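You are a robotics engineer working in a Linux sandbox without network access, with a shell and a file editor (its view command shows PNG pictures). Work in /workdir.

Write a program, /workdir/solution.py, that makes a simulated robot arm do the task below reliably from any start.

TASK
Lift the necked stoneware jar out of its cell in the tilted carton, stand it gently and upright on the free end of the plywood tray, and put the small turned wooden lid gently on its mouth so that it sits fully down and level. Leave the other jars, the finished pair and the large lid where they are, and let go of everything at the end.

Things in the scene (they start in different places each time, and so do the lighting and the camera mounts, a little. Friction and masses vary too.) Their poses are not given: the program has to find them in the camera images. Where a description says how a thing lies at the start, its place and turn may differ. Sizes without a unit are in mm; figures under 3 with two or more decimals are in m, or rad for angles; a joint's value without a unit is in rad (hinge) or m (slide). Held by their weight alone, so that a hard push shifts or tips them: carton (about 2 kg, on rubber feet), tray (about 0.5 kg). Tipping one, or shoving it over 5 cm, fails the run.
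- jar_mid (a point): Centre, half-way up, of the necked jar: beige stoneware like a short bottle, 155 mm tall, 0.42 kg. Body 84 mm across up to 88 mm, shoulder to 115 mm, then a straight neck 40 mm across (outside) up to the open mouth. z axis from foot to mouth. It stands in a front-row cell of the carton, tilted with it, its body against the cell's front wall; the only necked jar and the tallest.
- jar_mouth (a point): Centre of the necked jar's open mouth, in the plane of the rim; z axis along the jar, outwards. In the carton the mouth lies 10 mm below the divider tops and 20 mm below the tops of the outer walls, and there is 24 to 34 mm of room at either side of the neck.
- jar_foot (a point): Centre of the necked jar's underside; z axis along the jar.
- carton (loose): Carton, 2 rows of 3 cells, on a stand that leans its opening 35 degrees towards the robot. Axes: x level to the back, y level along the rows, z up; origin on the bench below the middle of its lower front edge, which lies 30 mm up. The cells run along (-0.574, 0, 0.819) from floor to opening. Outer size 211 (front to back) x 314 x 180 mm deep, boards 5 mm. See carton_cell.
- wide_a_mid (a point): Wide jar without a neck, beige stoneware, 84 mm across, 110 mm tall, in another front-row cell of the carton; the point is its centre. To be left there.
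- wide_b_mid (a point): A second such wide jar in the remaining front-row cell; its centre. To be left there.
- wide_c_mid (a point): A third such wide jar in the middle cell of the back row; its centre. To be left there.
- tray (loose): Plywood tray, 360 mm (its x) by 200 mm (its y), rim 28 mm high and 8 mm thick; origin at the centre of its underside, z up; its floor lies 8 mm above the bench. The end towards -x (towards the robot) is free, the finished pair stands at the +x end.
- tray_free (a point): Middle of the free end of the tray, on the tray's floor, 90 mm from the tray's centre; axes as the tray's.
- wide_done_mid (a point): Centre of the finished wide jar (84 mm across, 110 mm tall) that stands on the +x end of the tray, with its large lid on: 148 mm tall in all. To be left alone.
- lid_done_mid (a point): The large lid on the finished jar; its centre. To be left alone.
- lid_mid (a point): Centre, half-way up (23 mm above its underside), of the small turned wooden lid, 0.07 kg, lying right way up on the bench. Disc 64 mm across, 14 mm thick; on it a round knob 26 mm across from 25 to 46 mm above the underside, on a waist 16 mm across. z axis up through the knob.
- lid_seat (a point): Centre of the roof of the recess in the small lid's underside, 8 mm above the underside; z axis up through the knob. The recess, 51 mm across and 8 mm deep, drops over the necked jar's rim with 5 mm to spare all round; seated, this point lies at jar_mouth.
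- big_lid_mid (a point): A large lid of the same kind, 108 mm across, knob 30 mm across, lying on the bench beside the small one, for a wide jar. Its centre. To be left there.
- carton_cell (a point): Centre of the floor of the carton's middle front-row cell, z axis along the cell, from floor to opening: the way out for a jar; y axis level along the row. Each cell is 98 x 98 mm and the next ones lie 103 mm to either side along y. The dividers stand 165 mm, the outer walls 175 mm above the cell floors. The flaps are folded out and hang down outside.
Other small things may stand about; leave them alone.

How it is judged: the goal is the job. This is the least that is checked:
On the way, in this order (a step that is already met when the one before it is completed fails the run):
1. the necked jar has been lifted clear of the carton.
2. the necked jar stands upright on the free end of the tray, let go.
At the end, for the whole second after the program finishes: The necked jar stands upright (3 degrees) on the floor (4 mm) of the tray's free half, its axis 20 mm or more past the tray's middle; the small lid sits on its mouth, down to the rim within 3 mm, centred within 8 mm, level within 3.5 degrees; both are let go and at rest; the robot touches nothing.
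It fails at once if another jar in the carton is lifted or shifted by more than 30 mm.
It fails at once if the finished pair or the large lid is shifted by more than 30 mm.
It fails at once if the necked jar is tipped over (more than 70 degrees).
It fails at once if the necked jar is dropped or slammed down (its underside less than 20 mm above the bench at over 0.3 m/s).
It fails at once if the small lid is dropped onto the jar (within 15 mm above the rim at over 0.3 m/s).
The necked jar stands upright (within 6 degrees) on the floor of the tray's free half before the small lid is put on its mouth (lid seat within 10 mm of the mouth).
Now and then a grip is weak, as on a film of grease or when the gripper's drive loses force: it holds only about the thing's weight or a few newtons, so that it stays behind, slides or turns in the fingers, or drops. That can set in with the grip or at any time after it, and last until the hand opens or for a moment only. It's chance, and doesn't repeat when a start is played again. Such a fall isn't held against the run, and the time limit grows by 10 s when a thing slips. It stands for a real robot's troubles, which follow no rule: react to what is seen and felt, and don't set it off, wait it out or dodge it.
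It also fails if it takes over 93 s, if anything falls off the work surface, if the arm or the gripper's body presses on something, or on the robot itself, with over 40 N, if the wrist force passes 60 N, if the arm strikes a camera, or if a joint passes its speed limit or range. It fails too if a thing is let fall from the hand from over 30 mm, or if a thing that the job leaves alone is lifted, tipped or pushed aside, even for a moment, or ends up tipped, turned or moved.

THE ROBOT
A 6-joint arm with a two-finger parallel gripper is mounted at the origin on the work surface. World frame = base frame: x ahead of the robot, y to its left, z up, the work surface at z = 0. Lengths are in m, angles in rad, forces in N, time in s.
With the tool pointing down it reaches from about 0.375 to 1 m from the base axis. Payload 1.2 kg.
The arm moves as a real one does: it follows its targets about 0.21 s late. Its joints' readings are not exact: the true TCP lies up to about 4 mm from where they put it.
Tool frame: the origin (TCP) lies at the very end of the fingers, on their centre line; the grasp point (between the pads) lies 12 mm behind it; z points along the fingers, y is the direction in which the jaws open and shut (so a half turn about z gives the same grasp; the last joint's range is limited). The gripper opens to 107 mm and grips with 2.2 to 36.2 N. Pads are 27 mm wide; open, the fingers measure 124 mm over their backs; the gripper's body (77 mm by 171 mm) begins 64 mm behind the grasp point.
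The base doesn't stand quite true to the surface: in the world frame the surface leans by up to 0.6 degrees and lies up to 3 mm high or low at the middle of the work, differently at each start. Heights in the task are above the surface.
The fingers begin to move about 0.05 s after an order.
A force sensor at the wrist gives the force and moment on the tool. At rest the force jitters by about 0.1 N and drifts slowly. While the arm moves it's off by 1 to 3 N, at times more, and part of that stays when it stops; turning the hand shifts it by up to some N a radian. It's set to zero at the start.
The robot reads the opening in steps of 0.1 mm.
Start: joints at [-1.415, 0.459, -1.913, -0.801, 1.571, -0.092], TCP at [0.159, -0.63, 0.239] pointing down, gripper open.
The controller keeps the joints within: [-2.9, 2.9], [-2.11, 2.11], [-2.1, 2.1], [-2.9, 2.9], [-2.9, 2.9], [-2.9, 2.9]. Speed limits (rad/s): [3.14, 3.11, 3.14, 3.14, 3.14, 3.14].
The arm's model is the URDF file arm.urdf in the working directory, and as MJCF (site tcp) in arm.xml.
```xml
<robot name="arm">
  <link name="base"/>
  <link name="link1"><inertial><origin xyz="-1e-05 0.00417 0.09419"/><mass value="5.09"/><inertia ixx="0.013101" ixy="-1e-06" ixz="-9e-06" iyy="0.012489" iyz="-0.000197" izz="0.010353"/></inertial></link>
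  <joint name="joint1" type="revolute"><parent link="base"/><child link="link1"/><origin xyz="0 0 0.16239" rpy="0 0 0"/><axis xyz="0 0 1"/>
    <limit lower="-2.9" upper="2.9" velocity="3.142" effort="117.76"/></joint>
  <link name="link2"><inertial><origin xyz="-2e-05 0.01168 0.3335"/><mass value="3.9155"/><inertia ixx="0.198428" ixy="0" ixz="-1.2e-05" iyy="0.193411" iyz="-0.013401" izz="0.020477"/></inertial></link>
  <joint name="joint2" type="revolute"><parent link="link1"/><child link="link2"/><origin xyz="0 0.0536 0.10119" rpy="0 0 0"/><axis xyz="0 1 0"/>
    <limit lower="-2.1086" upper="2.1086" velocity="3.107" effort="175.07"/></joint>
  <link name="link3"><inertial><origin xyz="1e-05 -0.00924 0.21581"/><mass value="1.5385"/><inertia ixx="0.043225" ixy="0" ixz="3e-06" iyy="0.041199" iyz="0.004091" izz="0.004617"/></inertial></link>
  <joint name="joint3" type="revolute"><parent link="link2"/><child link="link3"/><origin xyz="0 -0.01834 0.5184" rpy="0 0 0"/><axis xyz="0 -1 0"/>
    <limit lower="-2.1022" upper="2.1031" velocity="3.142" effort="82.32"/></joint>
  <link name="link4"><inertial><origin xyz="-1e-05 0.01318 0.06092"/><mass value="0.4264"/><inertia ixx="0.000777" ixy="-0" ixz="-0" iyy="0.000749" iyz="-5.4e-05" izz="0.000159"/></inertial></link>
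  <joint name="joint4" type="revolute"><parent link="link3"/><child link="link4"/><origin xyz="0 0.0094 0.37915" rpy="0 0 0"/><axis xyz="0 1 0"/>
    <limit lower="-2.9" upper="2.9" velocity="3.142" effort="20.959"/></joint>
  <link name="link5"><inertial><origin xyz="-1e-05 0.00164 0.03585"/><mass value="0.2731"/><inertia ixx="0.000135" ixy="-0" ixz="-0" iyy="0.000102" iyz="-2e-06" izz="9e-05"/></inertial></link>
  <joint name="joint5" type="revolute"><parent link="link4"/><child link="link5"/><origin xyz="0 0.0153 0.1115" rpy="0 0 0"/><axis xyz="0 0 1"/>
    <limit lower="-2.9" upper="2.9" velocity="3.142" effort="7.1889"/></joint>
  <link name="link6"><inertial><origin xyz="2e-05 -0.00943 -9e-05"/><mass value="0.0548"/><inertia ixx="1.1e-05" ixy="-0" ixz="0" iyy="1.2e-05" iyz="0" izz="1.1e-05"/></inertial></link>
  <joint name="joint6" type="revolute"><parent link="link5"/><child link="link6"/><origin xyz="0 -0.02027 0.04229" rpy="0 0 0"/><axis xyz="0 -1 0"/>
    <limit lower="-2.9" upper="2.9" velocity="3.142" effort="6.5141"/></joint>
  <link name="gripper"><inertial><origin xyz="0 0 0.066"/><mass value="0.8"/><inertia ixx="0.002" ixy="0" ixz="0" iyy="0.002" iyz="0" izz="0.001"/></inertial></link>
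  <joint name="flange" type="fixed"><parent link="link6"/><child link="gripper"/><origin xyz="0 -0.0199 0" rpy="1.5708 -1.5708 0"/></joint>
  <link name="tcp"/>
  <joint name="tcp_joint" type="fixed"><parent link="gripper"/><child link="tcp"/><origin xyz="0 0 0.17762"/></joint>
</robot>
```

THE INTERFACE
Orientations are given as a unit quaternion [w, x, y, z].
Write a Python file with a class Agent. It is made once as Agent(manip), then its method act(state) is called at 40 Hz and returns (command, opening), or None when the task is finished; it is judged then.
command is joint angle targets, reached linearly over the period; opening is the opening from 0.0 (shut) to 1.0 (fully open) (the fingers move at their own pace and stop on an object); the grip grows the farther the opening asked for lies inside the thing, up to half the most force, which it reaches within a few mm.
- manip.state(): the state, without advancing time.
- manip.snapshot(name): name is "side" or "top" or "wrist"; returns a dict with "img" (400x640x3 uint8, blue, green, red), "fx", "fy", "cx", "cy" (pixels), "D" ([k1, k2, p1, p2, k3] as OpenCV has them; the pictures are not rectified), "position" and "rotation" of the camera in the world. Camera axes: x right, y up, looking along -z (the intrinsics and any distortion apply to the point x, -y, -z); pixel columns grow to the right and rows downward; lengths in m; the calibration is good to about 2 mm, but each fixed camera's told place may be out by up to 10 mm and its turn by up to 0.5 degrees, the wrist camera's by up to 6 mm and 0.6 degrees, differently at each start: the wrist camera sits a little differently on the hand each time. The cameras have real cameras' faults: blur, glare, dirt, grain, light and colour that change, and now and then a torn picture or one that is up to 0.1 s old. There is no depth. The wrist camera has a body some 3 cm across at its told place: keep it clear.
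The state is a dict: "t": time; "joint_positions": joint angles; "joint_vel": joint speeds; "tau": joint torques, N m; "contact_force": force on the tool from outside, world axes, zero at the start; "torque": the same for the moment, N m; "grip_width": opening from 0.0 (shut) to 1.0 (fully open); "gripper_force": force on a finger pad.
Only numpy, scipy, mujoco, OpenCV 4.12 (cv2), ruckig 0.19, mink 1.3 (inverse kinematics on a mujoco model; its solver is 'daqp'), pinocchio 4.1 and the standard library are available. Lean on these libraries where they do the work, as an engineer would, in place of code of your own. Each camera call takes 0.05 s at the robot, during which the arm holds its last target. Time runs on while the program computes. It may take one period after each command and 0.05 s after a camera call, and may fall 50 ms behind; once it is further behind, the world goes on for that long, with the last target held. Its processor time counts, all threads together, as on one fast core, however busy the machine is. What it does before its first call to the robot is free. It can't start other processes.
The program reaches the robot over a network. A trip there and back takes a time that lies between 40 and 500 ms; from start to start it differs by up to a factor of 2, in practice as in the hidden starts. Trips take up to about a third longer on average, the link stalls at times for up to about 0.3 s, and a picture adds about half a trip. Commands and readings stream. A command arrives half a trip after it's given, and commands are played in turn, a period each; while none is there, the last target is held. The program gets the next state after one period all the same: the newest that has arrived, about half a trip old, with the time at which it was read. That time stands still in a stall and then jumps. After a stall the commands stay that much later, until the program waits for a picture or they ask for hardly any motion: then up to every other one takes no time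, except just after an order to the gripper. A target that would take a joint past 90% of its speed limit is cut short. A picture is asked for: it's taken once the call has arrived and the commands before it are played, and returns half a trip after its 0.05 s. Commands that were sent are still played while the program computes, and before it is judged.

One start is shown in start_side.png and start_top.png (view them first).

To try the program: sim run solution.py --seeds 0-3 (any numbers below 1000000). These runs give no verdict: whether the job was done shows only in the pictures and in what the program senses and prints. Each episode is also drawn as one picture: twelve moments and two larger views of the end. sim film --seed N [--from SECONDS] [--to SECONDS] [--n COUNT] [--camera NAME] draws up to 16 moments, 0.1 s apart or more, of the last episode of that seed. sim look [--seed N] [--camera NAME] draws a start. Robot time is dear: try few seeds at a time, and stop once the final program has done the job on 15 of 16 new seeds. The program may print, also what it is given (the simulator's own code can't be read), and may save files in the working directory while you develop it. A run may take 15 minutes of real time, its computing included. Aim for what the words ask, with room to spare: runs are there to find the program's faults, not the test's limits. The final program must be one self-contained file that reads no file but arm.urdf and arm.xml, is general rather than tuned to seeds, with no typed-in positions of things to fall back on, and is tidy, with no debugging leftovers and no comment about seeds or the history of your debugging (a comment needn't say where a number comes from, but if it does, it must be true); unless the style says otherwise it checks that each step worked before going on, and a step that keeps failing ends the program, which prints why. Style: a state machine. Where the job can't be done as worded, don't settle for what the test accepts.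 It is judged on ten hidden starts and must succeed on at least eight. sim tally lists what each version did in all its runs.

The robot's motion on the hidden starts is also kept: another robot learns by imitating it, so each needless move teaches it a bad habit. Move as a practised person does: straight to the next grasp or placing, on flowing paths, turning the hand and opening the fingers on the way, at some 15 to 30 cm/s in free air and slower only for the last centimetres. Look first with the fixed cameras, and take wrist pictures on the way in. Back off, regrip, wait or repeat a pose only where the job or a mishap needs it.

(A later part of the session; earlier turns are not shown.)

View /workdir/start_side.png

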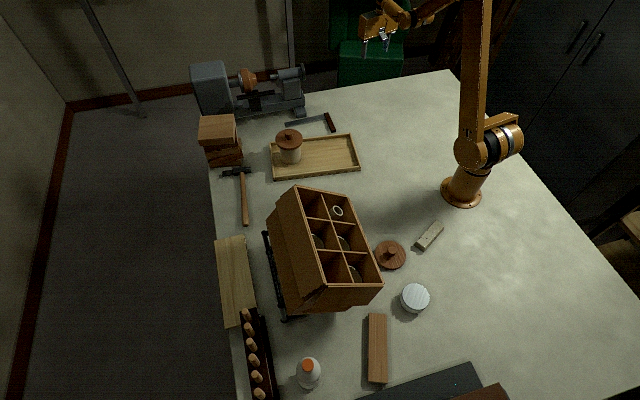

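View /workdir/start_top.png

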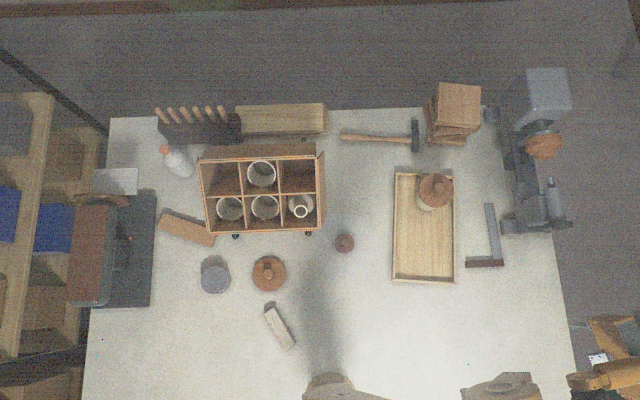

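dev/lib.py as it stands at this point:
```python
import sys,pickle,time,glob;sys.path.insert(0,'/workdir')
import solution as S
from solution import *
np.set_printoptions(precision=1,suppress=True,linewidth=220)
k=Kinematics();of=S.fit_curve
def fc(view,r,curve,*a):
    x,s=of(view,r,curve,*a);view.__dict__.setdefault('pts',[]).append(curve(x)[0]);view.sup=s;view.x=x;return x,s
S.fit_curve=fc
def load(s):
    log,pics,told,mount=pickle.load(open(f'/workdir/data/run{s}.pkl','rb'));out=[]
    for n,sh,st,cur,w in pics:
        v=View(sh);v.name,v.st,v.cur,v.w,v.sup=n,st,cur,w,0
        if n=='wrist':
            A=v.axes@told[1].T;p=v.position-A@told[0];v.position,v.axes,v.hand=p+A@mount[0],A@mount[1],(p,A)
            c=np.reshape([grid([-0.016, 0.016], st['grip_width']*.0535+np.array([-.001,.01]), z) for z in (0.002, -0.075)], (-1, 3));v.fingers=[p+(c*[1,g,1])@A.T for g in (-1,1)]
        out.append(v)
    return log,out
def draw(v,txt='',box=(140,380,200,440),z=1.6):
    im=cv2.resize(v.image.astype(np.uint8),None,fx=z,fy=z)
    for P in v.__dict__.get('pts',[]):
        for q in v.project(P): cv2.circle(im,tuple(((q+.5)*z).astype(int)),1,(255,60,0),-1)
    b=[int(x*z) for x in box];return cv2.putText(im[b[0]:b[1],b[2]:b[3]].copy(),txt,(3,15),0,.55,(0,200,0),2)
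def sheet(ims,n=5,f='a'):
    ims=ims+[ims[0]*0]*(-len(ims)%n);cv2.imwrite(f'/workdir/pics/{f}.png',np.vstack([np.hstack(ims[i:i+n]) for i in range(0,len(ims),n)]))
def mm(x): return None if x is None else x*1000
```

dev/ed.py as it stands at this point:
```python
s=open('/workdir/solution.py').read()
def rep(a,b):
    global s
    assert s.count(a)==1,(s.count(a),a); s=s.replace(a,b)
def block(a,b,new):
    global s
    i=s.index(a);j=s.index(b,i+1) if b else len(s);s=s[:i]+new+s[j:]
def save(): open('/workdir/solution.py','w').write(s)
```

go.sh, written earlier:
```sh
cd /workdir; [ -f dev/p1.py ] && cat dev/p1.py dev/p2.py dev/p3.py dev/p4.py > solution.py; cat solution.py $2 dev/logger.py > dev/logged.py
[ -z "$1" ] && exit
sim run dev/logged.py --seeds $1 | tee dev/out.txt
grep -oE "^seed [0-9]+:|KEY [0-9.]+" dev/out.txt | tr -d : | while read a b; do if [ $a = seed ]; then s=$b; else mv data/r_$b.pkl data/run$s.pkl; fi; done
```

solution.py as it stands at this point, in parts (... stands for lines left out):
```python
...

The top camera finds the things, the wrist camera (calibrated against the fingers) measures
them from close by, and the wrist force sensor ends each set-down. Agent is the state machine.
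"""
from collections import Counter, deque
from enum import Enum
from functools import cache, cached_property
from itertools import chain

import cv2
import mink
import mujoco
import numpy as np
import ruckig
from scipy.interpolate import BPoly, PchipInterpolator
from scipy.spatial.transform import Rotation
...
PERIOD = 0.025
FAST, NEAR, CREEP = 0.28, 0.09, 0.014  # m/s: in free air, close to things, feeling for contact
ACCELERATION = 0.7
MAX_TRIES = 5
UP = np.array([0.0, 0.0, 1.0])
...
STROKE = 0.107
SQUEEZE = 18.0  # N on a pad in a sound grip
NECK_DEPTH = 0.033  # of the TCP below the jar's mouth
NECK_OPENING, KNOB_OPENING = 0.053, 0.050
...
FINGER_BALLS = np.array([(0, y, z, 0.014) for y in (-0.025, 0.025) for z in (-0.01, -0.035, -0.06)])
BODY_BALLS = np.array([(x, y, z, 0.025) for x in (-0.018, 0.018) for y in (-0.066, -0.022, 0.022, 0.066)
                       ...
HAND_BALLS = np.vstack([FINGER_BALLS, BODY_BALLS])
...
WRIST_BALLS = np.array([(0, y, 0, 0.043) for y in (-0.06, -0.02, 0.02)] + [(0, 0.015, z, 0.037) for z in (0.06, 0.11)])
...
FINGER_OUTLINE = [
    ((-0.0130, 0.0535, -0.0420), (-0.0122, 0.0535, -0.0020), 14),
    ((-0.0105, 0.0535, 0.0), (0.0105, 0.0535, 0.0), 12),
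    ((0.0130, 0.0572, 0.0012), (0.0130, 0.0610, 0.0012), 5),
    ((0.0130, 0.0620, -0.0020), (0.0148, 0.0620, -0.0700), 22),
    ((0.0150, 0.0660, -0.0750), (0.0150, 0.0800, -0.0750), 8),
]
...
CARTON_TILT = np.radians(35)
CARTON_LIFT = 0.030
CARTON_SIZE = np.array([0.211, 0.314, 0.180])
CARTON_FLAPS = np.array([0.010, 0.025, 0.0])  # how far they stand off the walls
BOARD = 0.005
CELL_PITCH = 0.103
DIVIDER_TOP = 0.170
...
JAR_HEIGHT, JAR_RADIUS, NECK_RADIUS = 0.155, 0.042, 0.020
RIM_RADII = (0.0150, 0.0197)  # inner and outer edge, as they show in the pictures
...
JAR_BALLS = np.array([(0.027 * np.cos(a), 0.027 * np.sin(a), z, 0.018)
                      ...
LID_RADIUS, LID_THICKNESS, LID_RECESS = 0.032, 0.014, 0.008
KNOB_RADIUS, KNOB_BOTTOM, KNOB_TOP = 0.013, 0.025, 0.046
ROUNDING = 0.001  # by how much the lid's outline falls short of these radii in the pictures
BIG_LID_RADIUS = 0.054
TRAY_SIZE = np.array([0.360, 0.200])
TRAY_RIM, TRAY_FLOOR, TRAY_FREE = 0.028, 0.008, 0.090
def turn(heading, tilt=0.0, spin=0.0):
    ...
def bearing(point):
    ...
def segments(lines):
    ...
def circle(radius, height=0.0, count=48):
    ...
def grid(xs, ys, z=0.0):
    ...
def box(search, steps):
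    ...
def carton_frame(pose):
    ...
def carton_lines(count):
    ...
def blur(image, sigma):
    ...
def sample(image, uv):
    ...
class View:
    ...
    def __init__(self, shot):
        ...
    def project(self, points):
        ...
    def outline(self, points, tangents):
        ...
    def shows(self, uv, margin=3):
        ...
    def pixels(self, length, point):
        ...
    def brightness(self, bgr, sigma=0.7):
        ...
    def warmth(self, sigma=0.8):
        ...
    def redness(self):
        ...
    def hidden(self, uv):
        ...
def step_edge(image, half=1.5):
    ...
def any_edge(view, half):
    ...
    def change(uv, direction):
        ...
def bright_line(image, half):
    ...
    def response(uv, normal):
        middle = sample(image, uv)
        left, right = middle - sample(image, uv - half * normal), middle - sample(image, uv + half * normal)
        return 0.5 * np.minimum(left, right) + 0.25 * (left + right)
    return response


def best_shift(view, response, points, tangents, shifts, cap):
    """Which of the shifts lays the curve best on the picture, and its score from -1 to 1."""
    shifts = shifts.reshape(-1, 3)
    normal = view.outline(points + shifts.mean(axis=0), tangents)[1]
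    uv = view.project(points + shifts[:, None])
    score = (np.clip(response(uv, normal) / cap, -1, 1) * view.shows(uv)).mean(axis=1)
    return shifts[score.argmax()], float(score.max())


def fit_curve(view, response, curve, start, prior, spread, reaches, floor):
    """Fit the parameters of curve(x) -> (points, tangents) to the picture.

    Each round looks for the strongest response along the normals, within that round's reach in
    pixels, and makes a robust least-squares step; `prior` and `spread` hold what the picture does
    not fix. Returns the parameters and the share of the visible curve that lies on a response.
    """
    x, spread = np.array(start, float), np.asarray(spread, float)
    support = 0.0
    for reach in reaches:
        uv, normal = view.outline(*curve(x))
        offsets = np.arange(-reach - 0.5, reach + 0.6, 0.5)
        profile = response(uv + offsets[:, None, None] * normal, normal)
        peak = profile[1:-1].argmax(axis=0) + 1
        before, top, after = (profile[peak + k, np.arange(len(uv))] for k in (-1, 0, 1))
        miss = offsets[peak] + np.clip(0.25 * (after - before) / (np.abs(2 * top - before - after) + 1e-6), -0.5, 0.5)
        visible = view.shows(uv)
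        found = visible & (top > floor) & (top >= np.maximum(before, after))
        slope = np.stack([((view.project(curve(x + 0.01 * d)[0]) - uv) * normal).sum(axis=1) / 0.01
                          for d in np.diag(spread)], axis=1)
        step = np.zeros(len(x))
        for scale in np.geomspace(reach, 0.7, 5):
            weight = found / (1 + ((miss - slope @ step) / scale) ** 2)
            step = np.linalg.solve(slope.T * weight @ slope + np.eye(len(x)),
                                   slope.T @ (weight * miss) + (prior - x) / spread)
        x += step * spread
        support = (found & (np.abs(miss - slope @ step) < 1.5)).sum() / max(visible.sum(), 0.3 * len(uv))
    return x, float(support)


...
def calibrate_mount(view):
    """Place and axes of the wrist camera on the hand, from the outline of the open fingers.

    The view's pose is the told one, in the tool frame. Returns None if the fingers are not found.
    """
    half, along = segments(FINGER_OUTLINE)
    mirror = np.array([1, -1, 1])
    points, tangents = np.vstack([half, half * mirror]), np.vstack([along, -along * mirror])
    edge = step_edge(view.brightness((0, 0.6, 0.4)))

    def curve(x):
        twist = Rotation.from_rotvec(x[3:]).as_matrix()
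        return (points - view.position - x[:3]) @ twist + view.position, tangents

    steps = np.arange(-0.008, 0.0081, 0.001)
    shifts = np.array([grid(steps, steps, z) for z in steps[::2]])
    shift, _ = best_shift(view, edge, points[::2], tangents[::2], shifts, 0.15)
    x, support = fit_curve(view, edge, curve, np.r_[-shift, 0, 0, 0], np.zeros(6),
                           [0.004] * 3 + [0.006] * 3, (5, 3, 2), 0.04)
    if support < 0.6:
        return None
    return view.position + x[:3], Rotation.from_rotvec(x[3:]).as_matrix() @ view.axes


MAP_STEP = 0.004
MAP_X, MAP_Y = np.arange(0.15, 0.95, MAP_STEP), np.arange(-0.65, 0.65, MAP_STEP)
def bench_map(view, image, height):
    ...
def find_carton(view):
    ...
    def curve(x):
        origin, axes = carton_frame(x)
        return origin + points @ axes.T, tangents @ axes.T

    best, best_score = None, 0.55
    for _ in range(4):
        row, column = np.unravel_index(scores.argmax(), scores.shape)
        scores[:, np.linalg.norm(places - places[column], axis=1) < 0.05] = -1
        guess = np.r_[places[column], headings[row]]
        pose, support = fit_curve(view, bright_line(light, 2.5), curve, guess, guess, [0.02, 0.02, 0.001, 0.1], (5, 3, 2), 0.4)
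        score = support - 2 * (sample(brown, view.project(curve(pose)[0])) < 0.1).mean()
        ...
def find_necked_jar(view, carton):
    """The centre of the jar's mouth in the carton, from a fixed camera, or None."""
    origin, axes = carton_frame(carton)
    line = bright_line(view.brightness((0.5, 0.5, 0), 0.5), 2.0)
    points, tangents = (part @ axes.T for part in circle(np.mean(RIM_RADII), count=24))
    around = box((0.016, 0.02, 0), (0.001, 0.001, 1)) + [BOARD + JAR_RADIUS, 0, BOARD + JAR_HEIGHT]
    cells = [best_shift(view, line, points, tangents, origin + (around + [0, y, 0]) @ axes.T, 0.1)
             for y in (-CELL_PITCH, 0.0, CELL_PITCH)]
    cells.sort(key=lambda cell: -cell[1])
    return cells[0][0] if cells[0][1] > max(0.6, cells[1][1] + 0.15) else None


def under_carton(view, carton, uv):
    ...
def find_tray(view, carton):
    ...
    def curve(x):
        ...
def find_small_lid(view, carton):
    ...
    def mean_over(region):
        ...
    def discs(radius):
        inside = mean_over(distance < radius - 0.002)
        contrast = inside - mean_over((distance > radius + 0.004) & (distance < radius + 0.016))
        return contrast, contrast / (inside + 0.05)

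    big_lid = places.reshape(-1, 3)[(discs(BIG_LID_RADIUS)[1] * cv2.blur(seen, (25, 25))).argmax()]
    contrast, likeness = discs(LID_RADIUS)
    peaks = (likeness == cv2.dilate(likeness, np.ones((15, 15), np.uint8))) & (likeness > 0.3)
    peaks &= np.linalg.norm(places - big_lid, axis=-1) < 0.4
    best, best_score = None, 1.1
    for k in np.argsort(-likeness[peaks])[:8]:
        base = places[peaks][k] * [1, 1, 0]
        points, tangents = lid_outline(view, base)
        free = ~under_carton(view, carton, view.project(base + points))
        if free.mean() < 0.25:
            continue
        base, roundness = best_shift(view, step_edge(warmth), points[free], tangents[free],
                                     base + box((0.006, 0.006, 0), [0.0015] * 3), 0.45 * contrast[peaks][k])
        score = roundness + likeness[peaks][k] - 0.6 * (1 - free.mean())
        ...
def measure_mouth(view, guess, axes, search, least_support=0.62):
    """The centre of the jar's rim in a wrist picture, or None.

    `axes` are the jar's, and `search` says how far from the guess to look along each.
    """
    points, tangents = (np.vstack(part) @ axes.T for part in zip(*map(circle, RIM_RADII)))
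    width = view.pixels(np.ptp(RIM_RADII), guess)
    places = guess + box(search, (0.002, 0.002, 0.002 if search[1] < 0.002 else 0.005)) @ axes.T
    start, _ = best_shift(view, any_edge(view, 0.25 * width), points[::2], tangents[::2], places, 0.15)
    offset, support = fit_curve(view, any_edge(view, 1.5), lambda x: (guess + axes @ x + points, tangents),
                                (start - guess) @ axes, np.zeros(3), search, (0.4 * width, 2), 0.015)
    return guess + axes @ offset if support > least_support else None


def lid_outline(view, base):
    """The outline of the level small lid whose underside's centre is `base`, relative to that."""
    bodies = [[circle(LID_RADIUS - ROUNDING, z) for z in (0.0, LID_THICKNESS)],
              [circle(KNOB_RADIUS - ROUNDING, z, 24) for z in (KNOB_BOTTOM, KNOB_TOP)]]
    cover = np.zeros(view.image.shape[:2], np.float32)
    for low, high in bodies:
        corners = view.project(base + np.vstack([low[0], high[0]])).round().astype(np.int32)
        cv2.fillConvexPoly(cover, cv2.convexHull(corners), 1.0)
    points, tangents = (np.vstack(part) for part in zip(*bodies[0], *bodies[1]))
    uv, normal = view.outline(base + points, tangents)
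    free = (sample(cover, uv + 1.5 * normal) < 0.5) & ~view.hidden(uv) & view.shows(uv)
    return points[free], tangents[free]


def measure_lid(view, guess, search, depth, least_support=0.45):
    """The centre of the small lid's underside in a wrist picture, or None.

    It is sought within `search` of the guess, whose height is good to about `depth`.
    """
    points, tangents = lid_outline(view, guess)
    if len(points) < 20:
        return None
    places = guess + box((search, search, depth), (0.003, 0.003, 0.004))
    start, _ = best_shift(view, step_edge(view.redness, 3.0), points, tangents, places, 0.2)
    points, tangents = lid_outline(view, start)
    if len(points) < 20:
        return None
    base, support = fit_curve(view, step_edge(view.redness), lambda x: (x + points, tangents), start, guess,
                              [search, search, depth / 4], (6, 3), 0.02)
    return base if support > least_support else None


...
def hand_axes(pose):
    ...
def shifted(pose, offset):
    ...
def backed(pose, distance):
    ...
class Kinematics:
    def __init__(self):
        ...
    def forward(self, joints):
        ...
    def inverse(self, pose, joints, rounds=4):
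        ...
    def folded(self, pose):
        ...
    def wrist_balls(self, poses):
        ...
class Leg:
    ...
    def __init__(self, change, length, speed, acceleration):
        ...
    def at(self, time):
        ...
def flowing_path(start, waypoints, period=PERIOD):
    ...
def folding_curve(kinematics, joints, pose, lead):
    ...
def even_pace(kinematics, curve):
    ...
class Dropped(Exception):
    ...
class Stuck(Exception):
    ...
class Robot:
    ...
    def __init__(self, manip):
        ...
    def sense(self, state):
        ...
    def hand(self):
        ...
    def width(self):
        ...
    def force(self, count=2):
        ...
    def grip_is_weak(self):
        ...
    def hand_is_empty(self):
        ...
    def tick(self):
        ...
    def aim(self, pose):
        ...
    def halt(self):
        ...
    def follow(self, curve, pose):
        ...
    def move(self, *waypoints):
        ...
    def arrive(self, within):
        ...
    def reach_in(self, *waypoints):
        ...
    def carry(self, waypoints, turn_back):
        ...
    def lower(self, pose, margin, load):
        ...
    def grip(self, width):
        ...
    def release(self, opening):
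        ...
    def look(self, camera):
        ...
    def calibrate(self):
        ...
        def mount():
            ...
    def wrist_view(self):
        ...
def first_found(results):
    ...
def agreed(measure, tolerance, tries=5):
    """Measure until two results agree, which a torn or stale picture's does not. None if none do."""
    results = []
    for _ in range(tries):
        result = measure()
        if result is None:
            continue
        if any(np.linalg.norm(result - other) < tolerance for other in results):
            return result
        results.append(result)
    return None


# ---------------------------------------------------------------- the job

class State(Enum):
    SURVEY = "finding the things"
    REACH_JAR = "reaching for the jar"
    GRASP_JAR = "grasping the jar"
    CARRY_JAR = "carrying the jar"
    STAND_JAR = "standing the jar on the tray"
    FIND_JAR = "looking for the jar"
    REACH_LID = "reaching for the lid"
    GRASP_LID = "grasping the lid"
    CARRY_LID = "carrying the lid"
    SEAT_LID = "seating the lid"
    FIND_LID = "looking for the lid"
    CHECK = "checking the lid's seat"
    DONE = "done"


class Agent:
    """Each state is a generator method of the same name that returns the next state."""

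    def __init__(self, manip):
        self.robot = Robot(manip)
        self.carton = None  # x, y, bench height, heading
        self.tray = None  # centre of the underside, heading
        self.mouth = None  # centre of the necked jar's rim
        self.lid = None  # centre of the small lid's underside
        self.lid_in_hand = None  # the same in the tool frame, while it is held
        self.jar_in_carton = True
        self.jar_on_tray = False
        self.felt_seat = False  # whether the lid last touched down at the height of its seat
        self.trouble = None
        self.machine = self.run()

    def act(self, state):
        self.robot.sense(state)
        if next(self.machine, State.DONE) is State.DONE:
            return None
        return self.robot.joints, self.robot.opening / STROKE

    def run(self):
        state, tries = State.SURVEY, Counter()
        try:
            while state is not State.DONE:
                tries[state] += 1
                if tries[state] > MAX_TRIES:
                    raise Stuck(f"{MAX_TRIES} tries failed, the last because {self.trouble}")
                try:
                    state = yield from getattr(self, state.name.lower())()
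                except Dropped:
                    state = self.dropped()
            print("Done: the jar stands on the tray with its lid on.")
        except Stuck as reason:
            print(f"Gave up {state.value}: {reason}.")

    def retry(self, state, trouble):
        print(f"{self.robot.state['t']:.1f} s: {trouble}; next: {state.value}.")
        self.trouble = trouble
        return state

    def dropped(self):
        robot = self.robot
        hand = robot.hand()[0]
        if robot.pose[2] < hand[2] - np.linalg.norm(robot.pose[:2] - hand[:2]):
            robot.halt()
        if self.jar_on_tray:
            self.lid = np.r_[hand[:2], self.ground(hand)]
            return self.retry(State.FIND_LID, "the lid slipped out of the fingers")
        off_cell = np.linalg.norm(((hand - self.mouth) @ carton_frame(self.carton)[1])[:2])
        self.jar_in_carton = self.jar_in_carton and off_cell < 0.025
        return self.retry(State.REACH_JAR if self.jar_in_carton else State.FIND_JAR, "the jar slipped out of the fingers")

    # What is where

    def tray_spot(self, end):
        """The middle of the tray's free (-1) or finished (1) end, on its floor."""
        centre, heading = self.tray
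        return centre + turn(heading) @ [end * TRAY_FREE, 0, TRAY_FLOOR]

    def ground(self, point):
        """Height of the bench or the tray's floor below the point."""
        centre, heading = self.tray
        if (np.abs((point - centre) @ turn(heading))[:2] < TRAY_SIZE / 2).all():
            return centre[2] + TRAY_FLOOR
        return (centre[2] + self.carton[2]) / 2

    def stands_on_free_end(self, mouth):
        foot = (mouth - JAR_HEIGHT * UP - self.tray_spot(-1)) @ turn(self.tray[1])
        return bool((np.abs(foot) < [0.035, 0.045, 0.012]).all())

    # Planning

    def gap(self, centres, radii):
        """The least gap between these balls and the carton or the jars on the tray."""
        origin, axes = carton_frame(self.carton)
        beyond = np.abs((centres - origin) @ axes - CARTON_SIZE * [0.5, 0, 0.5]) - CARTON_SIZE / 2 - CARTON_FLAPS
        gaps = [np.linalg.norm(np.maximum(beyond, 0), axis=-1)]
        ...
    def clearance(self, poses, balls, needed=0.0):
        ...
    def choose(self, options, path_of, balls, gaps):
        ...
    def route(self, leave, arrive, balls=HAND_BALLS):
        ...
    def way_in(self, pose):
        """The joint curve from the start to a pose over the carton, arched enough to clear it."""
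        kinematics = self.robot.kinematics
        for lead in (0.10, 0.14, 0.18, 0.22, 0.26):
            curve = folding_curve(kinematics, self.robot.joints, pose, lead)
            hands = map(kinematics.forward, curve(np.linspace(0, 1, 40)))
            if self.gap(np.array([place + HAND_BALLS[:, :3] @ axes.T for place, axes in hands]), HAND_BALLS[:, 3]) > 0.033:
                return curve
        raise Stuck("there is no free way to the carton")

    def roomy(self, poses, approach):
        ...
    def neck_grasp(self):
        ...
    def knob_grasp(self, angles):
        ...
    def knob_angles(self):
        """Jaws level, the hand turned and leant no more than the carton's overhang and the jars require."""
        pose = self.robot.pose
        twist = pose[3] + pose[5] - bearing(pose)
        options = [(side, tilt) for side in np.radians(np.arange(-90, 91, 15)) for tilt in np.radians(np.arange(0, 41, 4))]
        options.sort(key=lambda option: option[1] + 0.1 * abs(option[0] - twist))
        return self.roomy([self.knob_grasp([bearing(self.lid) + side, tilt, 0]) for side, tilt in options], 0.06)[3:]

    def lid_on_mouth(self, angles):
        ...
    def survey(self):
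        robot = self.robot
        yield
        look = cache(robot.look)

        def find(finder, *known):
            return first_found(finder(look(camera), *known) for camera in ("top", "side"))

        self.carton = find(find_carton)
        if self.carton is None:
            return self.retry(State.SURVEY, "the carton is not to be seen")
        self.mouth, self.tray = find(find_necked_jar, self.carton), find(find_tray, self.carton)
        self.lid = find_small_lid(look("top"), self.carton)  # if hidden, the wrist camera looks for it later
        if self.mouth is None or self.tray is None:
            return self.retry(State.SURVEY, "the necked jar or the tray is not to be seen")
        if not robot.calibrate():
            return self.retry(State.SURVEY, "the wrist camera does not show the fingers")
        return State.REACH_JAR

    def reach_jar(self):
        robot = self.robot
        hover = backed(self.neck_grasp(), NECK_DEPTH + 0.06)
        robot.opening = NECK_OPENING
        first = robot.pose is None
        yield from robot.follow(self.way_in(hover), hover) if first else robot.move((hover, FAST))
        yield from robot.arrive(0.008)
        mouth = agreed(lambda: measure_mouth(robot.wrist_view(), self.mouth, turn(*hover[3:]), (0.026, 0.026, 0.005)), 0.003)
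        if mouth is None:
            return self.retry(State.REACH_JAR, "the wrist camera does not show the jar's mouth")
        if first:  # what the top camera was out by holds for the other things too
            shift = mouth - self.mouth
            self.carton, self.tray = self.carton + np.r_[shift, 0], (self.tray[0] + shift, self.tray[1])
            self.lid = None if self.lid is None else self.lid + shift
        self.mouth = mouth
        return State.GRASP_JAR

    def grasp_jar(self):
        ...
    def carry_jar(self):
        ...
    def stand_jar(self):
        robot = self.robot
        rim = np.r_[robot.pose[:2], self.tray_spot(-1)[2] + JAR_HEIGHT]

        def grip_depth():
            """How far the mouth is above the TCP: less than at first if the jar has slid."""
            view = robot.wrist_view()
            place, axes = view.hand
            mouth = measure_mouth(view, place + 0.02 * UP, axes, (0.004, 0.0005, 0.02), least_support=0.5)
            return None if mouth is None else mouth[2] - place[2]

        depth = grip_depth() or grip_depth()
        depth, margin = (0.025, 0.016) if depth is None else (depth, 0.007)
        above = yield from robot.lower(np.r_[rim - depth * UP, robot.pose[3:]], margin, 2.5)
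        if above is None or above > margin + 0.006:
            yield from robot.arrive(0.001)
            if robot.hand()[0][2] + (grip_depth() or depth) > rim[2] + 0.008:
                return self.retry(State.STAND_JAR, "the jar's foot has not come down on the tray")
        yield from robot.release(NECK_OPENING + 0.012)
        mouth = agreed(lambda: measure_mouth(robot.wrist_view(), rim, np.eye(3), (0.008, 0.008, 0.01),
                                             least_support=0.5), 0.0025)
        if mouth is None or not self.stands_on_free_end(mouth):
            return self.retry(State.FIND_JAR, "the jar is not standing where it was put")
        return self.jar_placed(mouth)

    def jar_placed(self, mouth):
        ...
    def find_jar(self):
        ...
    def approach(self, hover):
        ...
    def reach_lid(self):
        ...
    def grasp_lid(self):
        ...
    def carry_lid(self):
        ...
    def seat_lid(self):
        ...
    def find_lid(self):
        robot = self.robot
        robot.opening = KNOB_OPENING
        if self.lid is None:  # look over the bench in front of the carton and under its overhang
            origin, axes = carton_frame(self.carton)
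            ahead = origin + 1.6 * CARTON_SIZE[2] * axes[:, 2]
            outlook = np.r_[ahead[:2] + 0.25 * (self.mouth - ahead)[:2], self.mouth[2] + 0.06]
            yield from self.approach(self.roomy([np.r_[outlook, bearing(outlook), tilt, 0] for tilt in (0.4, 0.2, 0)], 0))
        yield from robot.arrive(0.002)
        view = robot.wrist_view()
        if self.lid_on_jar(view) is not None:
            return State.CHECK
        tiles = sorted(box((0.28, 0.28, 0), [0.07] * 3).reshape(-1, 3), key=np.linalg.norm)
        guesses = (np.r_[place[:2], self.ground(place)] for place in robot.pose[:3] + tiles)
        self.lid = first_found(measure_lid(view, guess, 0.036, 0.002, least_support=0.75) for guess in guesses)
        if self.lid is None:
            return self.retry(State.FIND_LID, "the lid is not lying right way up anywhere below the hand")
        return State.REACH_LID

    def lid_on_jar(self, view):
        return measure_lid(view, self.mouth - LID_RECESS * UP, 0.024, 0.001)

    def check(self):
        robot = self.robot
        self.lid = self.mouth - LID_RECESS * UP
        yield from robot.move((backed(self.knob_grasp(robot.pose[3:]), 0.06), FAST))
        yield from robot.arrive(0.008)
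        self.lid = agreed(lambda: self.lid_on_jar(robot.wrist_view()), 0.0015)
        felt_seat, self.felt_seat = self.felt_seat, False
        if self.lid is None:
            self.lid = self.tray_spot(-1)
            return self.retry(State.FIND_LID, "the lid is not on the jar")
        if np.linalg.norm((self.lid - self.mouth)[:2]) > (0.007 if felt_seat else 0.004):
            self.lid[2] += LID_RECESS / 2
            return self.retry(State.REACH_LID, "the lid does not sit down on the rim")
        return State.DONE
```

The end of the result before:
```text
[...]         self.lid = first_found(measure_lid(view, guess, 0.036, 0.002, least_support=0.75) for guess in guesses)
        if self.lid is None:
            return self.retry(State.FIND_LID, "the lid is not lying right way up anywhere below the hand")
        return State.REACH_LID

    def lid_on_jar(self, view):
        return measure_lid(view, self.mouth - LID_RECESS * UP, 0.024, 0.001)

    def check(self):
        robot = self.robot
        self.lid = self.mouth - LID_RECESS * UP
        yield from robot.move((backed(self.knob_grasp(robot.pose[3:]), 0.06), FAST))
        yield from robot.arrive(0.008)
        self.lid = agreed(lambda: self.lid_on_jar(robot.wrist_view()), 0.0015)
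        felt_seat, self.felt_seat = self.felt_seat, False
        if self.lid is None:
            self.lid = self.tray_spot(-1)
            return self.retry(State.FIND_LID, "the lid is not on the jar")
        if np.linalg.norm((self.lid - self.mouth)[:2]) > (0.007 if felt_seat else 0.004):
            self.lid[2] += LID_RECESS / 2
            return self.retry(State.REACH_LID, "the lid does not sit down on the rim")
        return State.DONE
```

```bash
cd /workdir; cat > dev/t13.py <<'E'
from lib import *
ims=[]
for s in (10,14):
  log,V=load(s);seen=Counter()
  for v in V:
    if v.name!='wrist':continue
    p,A=v.hand
    if v.cur=='stand_jar': m=measure_mouth(v,p+.034*UP,np.eye(3),(.008,.008,.01),0);print(mm(m-p),v.sup)
    elif v.cur=='find_jar': m=measure_mouth(v,np.r_[p[:2],.157],np.eye(3),(.09,.09,.004),0);print('find',mm(m),v.sup)
    elif v.cur!='find_lid': continue
    seen[v.cur]+=1
    if seen[v.cur]==2 or (seen[v.cur]==1 and v.cur!='find_jar'): ims.append(draw(v,v.cur,(0,400,0,640),1.4))
sheet(ims,2)
E
python3 dev/t13.py
```

View /workdir/pics/a.png

```text
[ 0.3  0.5 30.7] 0.7708333333333334
[ 7.7 12.4 16. ] 0.46875
[ 8.1 11.7 16.4] 0.4895833333333333
[ 7.9 12.  16. ] 0.53125
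[ 2.8  0.6 30.2] 0.4375
[ 3.3 -0.9 31.1] 0.3541666666666667
find [ 467.4 -289.6  158.5] 0.8229166666666666
find [ 467.3 -289.7  158.8] 0.7708333333333334
find [403.6 -51.2 158. ] 0.40625
find [404.8 -49.6 155.7] 0.4375
find [402.9 -51.4 158.5] 0.375
find [404.1 -50.5 157. ] 0.4166666666666667
find [403.1 -51.  157.9] 0.40625
find [403.8 -50.7 157.4] 0.4166666666666667
find [402.7 -51.6 159.2] 0.3958333333333333
find [402.9 -51.1 158.2] 0.40625
find [403.3 -49.5 155.5] 0.34375
find [402.5 -50.3 157.7] 0.2916666666666667
find [403.6 -50.6 157.4] 0.4166666666666667
find [402.9 -51.  158.2] 0.3854166666666667
find [403.2 -51.5 158.8] 0.4270833333333333
find [403.9 -50.  156.7] 0.4375
find [403.8 -50.7 157.2] 0.46875
```

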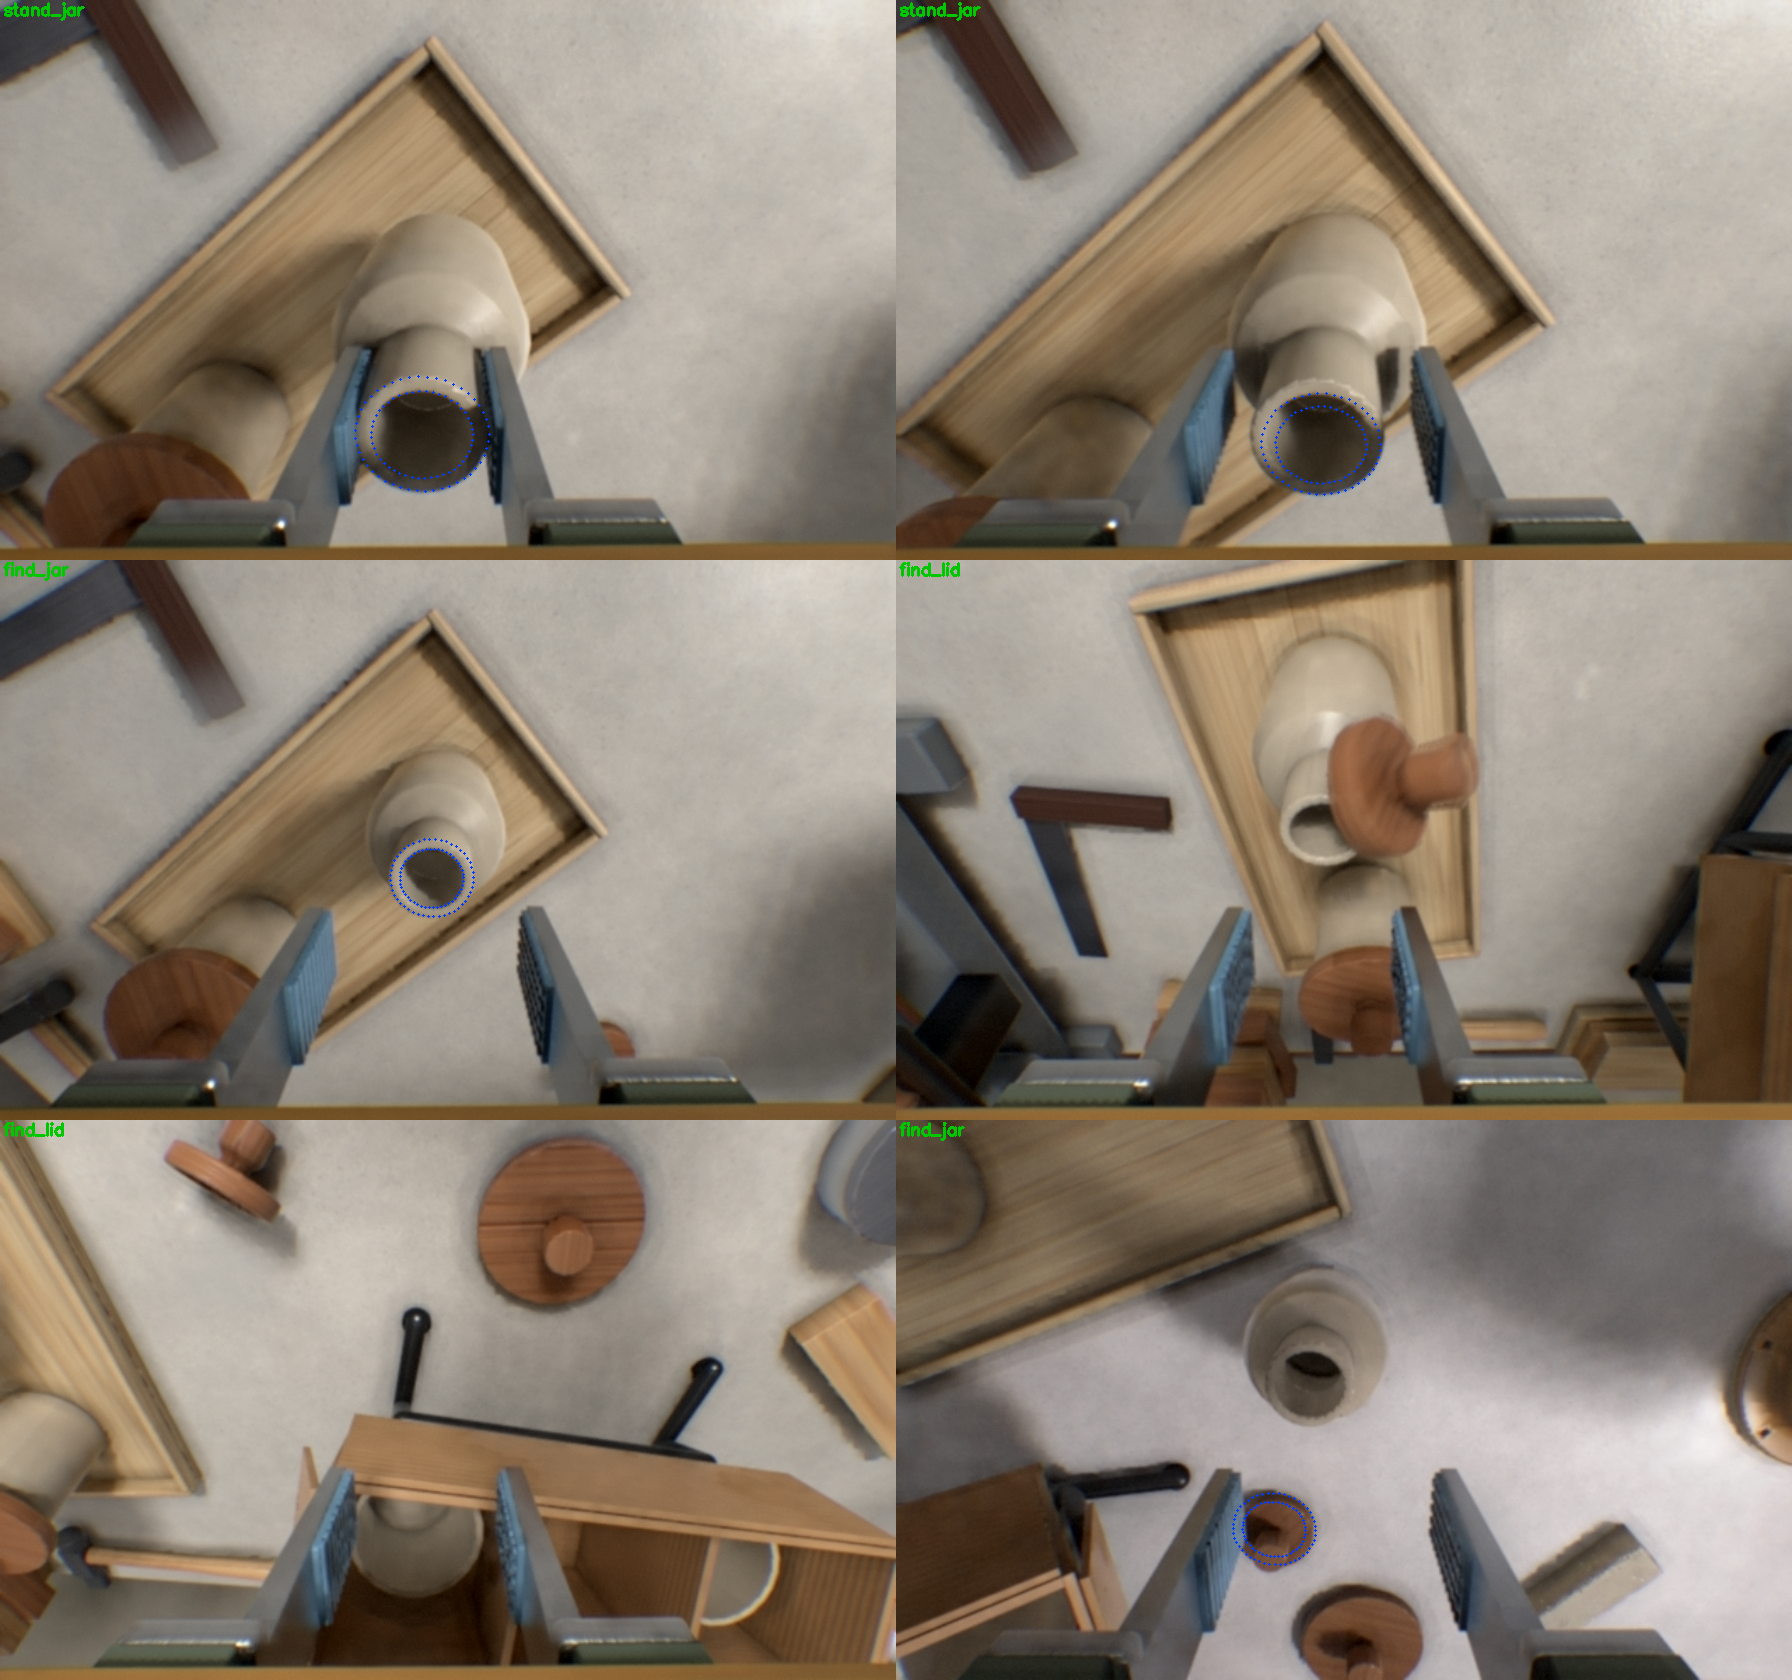

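```bash
cd /workdir; cat > dev/e10.py <<'E'
from ed import *
block("def best_shift(","def fit_curve",'''def best_shifts(view, response, points, tangents, shifts, cap):
    """The shifts that lay the curve best on the picture, some pixels apart, with scores from -1 to 1."""
    shifts = shifts.reshape(-1, 3)
    normal = view.outline(points + shifts.mean(axis=0), tangents)[1]
    uv = view.project(points + shifts[:, None])
    score = (np.clip(response(uv, normal) / cap, -1, 1) * view.shows(uv)).mean(axis=1)
    while score.max() > -1:
        best = score.argmax()
        yield shifts[best], float(score[best])
        score[np.linalg.norm(uv[:, 0] - uv[best, 0], axis=1) < 4] = -1


''')
rep("[best_shift(view, line, points, tangents, origin + (around + [0, y, 0]) @ axes.T, 0.1)","[next(best_shifts(view, line, points, tangents, origin + (around + [0, y, 0]) @ axes.T, 0.1))")
rep("best_shift(view, edge, points[::2], tangents[::2], shifts, 0.15)","next(best_shifts(view, edge, points[::2], tangents[::2], shifts, 0.15))")
block("        base, roundness = best_shift","        score = roundness",'''        nearby, cap = base + box((0.006, 0.006, 0), [0.0015] * 3), 0.45 * contrast[peaks][k]
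        base, roundness = next(best_shifts(view, step_edge(warmth), points[free], tangents[free], nearby, cap))
''')
rep("best_shift(view, step_edge(view.redness, 3.0), points, tangents, places, 0.2)","next(best_shifts(view, step_edge(view.redness, 3.0), points, tangents, places, 0.2))")
block("    places = guess + box(search, (0.002","def lid_outline",'''    step = 0.001 if search[0] < 0.01 else 0.002
    places = guess + box(search, (step, step, 3 * step)) @ axes.T
    starts = best_shifts(view, any_edge(view, 0.25 * width), points[::2], tangents[::2], places, 0.08)
    edge = any_edge(view, 1.5)
    fits = [fit_curve(view, edge, lambda x: (guess + axes @ x + points, tangents), (start - guess) @ axes,
                      np.zeros(3), search, (0.4 * width, 2), 0.015) for start, _ in islice(starts, 5)]
    offset, support = max(fits, key=lambda fit: fit[1])
    return guess + axes @ offset if support > least_support else None


''')
rep('''        mouth = agreed(lambda: measure_mouth(robot.wrist_view(), rim, np.eye(3), (0.008, 0.008, 0.01),
                                             least_support=0.5), 0.0025)
''','''        if above is not None and abs(above) < 0.01 and margin < 0.01:
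            rim[2] += above
        upright, search = np.eye(3), (0.007, 0.007, 0.004)
        mouth = agreed(lambda: measure_mouth(robot.wrist_view(), rim, upright, search, least_support=0.55), 0.0025)
''')
rep("        pose, support = fit_curve(view, bright_line(light, 2.5), curve, guess, guess, [0.02, 0.02, 0.001, 0.1], (5, 3, 2), 0.4)",
"        pose, support = fit_curve(view, bright_line(light, 2.5), curve, guess, guess,\n                                  [0.02, 0.02, 0.001, 0.1], (5, 3, 2), 0.4)")
rep('''        return self.retry(State.REACH_JAR if self.jar_in_carton else State.FIND_JAR, "the jar slipped out of the fingers")''',
'''        state = State.REACH_JAR if self.jar_in_carton else State.FIND_JAR
        return self.retry(state, "the jar slipped out of the fingers")''')
rep('''            if self.gap(np.array([place + HAND_BALLS[:, :3] @ axes.T for place, axes in hands]), HAND_BALLS[:, 3]) > 0.033:''',
'''            centres = np.array([place + HAND_BALLS[:, :3] @ axes.T for place, axes in hands])
            if self.gap(centres, HAND_BALLS[:, 3]) > 0.033:''')
rep('''        options = [(side, tilt) for side in np.radians(np.arange(-90, 91, 15)) for tilt in np.radians(np.arange(0, 41, 4))]
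        options.sort(key=lambda option: option[1] + 0.1 * abs(option[0] - twist))''',
'''        options = sorted(np.radians(list(product(range(-90, 91, 15), range(0, 41, 4)))),
                         key=lambda option: option[1] + 0.1 * abs(option[0] - twist))''')
rep("import chain","import chain, islice, product")
rep("        mouth = agreed(lambda: measure_mouth(robot.wrist_view(), self.mouth, turn(*hover[3:]), (0.026, 0.026, 0.005)), 0.003)",
"        axes = turn(*hover[3:])\n        mouth = agreed(lambda: measure_mouth(robot.wrist_view(), self.mouth, axes, (0.026, 0.026, 0.005)), 0.003)")
block("            yield from self.approach(self.roomy(","    def lid_on_jar",'''            poses = [np.r_[outlook, bearing(outlook), tilt, 0] for tilt in (0.4, 0.2, 0)]
            yield from self.approach(self.roomy(poses, 0))
        yield from robot.arrive(0.002)
        self.lid = agreed(lambda: self.lid_anywhere(robot.wrist_view()), 0.003, 4)
        if self.lid is None:
            return self.retry(State.FIND_LID, "the lid is not lying right way up anywhere below the hand")
        return State.CHECK if self.lid[2] > self.mouth[2] / 2 else State.REACH_LID

''')
block("    def lid_on_jar","    def check","")
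rep("    # Planning\n",'''    def lid_on_jar(self, view):
        return measure_lid(view, self.mouth - LID_RECESS * UP, 0.024, 0.001)

    def lid_anywhere(self, view):
        """The lid on the jar, or else on the bench or the tray, searching outwards from below the hand."""
        tiles = sorted(box((0.28, 0.28, 0), [0.07] * 3).reshape(-1, 3), key=np.linalg.norm)
        guesses = (np.r_[place[:2], self.ground(place)] for place in view.hand[0] + tiles)
        below = (measure_lid(view, guess, 0.036, 0.002, least_support=0.7) for guess in guesses)
        return first_found(chain([self.lid_on_jar(view)], below))

    # Planning
''')
rep('''        robot = self.robot
        yield
        look = cache(robot.look)
''','''        robot = self.robot
        yield
        look = cache(robot.look)  # one picture from each camera, taken when first needed
''')
rep('''    def dropped(self):
''','''    def dropped(self):
        """The state that follows a slip. A descending hand is stopped so as not to land on the thing."""
''')
save()
E
python3 dev/e10.py; cat > dev/t14.py <<'E'
from lib import *
for s in range(16):
  log,V=load(s);o=[];T=0
  for v in V:
    if v.name!='wrist':continue
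    p,A=v.hand;w=v.w;t=time.process_time()
    if v.cur=='stand_jar':
        m=measure_mouth(v,p+.02*UP,A,(.004,.0005,.02),0) if v.st['grip_width']<.4 else measure_mouth(v,p+.034*UP,np.eye(3),(.007,.007,.004),0);o.append('%.2f%s'%(v.sup,mm((m-p)@A)))
    elif v.cur=='reach_jar': measure_mouth(v,w['mouth'],A*[-1,1,-1],(.026,.026,.005));o.append('C%.2f'%v.sup)
    elif v.cur=='find_jar' and sum(x[0]=='F' for x in o)<2: m=measure_mouth(v,np.r_[p[:2],.153],np.eye(3),(.09,.09,.004),0);o.append('F%.2f'%v.sup);continue
    T=max(T,time.process_time()-t)
  print(s,*o,'%.0fms'%(T*1000))
E
python3 dev/t14.py; bash dev/go.sh 14 dev/inject.py
```

```text
0 C0.60 C0.43 0.22[  0.6  -0.  -32. ] 0.34[ -1.1   0.1 -31. ] 0.74[ -1.1  -0.  -30.8] 15ms
1 C0.42 C0.36 0.49[ -0.9  -0.2 -29.9] 0.36[ -0.4  -0.3 -31.9] 0.69[ -0.2  -0.6 -31.9] 15ms
2 C0.52 C0.39 0.76[ -0.1  -0.  -31.7] 0.39[ -0.1  -0.4 -32.5] 0.35[  0.2  -0.5 -32.4] 15ms
3 C0.41 C0.45 F0.34 F0.32 15ms
4 C0.45 C0.44 0.38[ -0.2   0.  -30.9] 0.39[ -1.2  -0.3 -31.2] 0.36[ -1.2  -0.4 -31.2] 14ms
5 C0.48 C0.97 0.47[  0.6   0.  -32.5] F0.43 F0.39 13ms
6 C0.49 C0.48 0.34[  0.2  -0.  -31.9] 0.35[ -0.1  -0.2 -32.2] 0.88[  0.   -0.4 -32.2] 14ms
7 C0.41 C0.45 0.41[ -0.    0.  -31.7] 0.36[  0.7  -0.8 -32.9] 0.42[  1.1  -0.6 -33. ] 26ms
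8 C0.99 C0.98 C0.48 C0.98 0.28[  0.1  -0.  -31.5] 0.73[ -1.3   0.  -30.6] 0.26[ -1.1  -0.2 -30.7] 0.76[ -1.5  -0.2 -30. ] 0.31[ -1.2  -0.2 -30.2] 15ms
9 C0.39 C0.99 0.30[  1.1  -0.2 -33.5] 0.84[ -0.2  -0.2 -33.3] 0.45[ -0.3  -0.5 -33. ] 14ms
10 C0.44 C0.42 0.34[ -0.6  -0.1 -30.7] 0.34[ -0.9  -0.3 -31.6] 0.40[ -1.1  -0.5 -31.3] 0.40[ -1.   -0.6 -31.3] 0.78[ -1.   -0.6 -31. ] 0.44[ -0.7  -0.5 -31.1] F0.39 F0.42 14ms
11 C0.47 C0.46 0.44[ -0.4  -0.  -31.2] 0.50[ -0.4  -0.1 -31.7] 0.74[ -0.4  -0.2 -31.4] 14ms
12 C0.41 C0.43 F0.40 F0.35 14ms
13 C0.89 C0.91 0.34[  0.1  -0.2 -31.8] 0.28[ -0.7  -0.4 -32. ] 0.80[ -0.3  -0.4 -32.2] 14ms
14 C0.41 C0.40 F0.34 F0.33 13ms
15 C1.00 C0.99 0.33[  0.7   0.2 -32.2] 0.73[  0.3  -0.2 -32.4] 0.82[  0.3  -0.3 -32.3] 14ms
seed 14: ran (30.45 s, 0.32 s of it while the program computed)
  peaks (forces smoothed over 0.04 s; joint_speed as a share of its limit): {'wrist_N': 11.67, 'joint_speed': 0.4}
  printed:
    INJECT jar on bench
    11.1 s: the jar slipped out of the fingers; next: looking for the jar.
    touch -0.5 margin 7 tilt 0
    INJECT askew
    touch 8.2 margin 20 tilt 20
    lid off [ 0.4 -3.5 -0.2]
    Done: the jar stands on the tray with its lid on.
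    KEY 0.32335 survey 0.0 reach_jar 0.6 grasp_jar 5.5 carry_jar 7.3 find_jar 11.1 reach_jar 12.3 grasp_jar 13.3 carry_jar 15.1 stand_jar 17.1 reach_lid 19.3 grasp_lid 21.9 carry_lid 23.4 seat_lid 25.9 check 28.0
seed 14 drawn, picture: /workdir/pics/film_47_14.png
1 run
```

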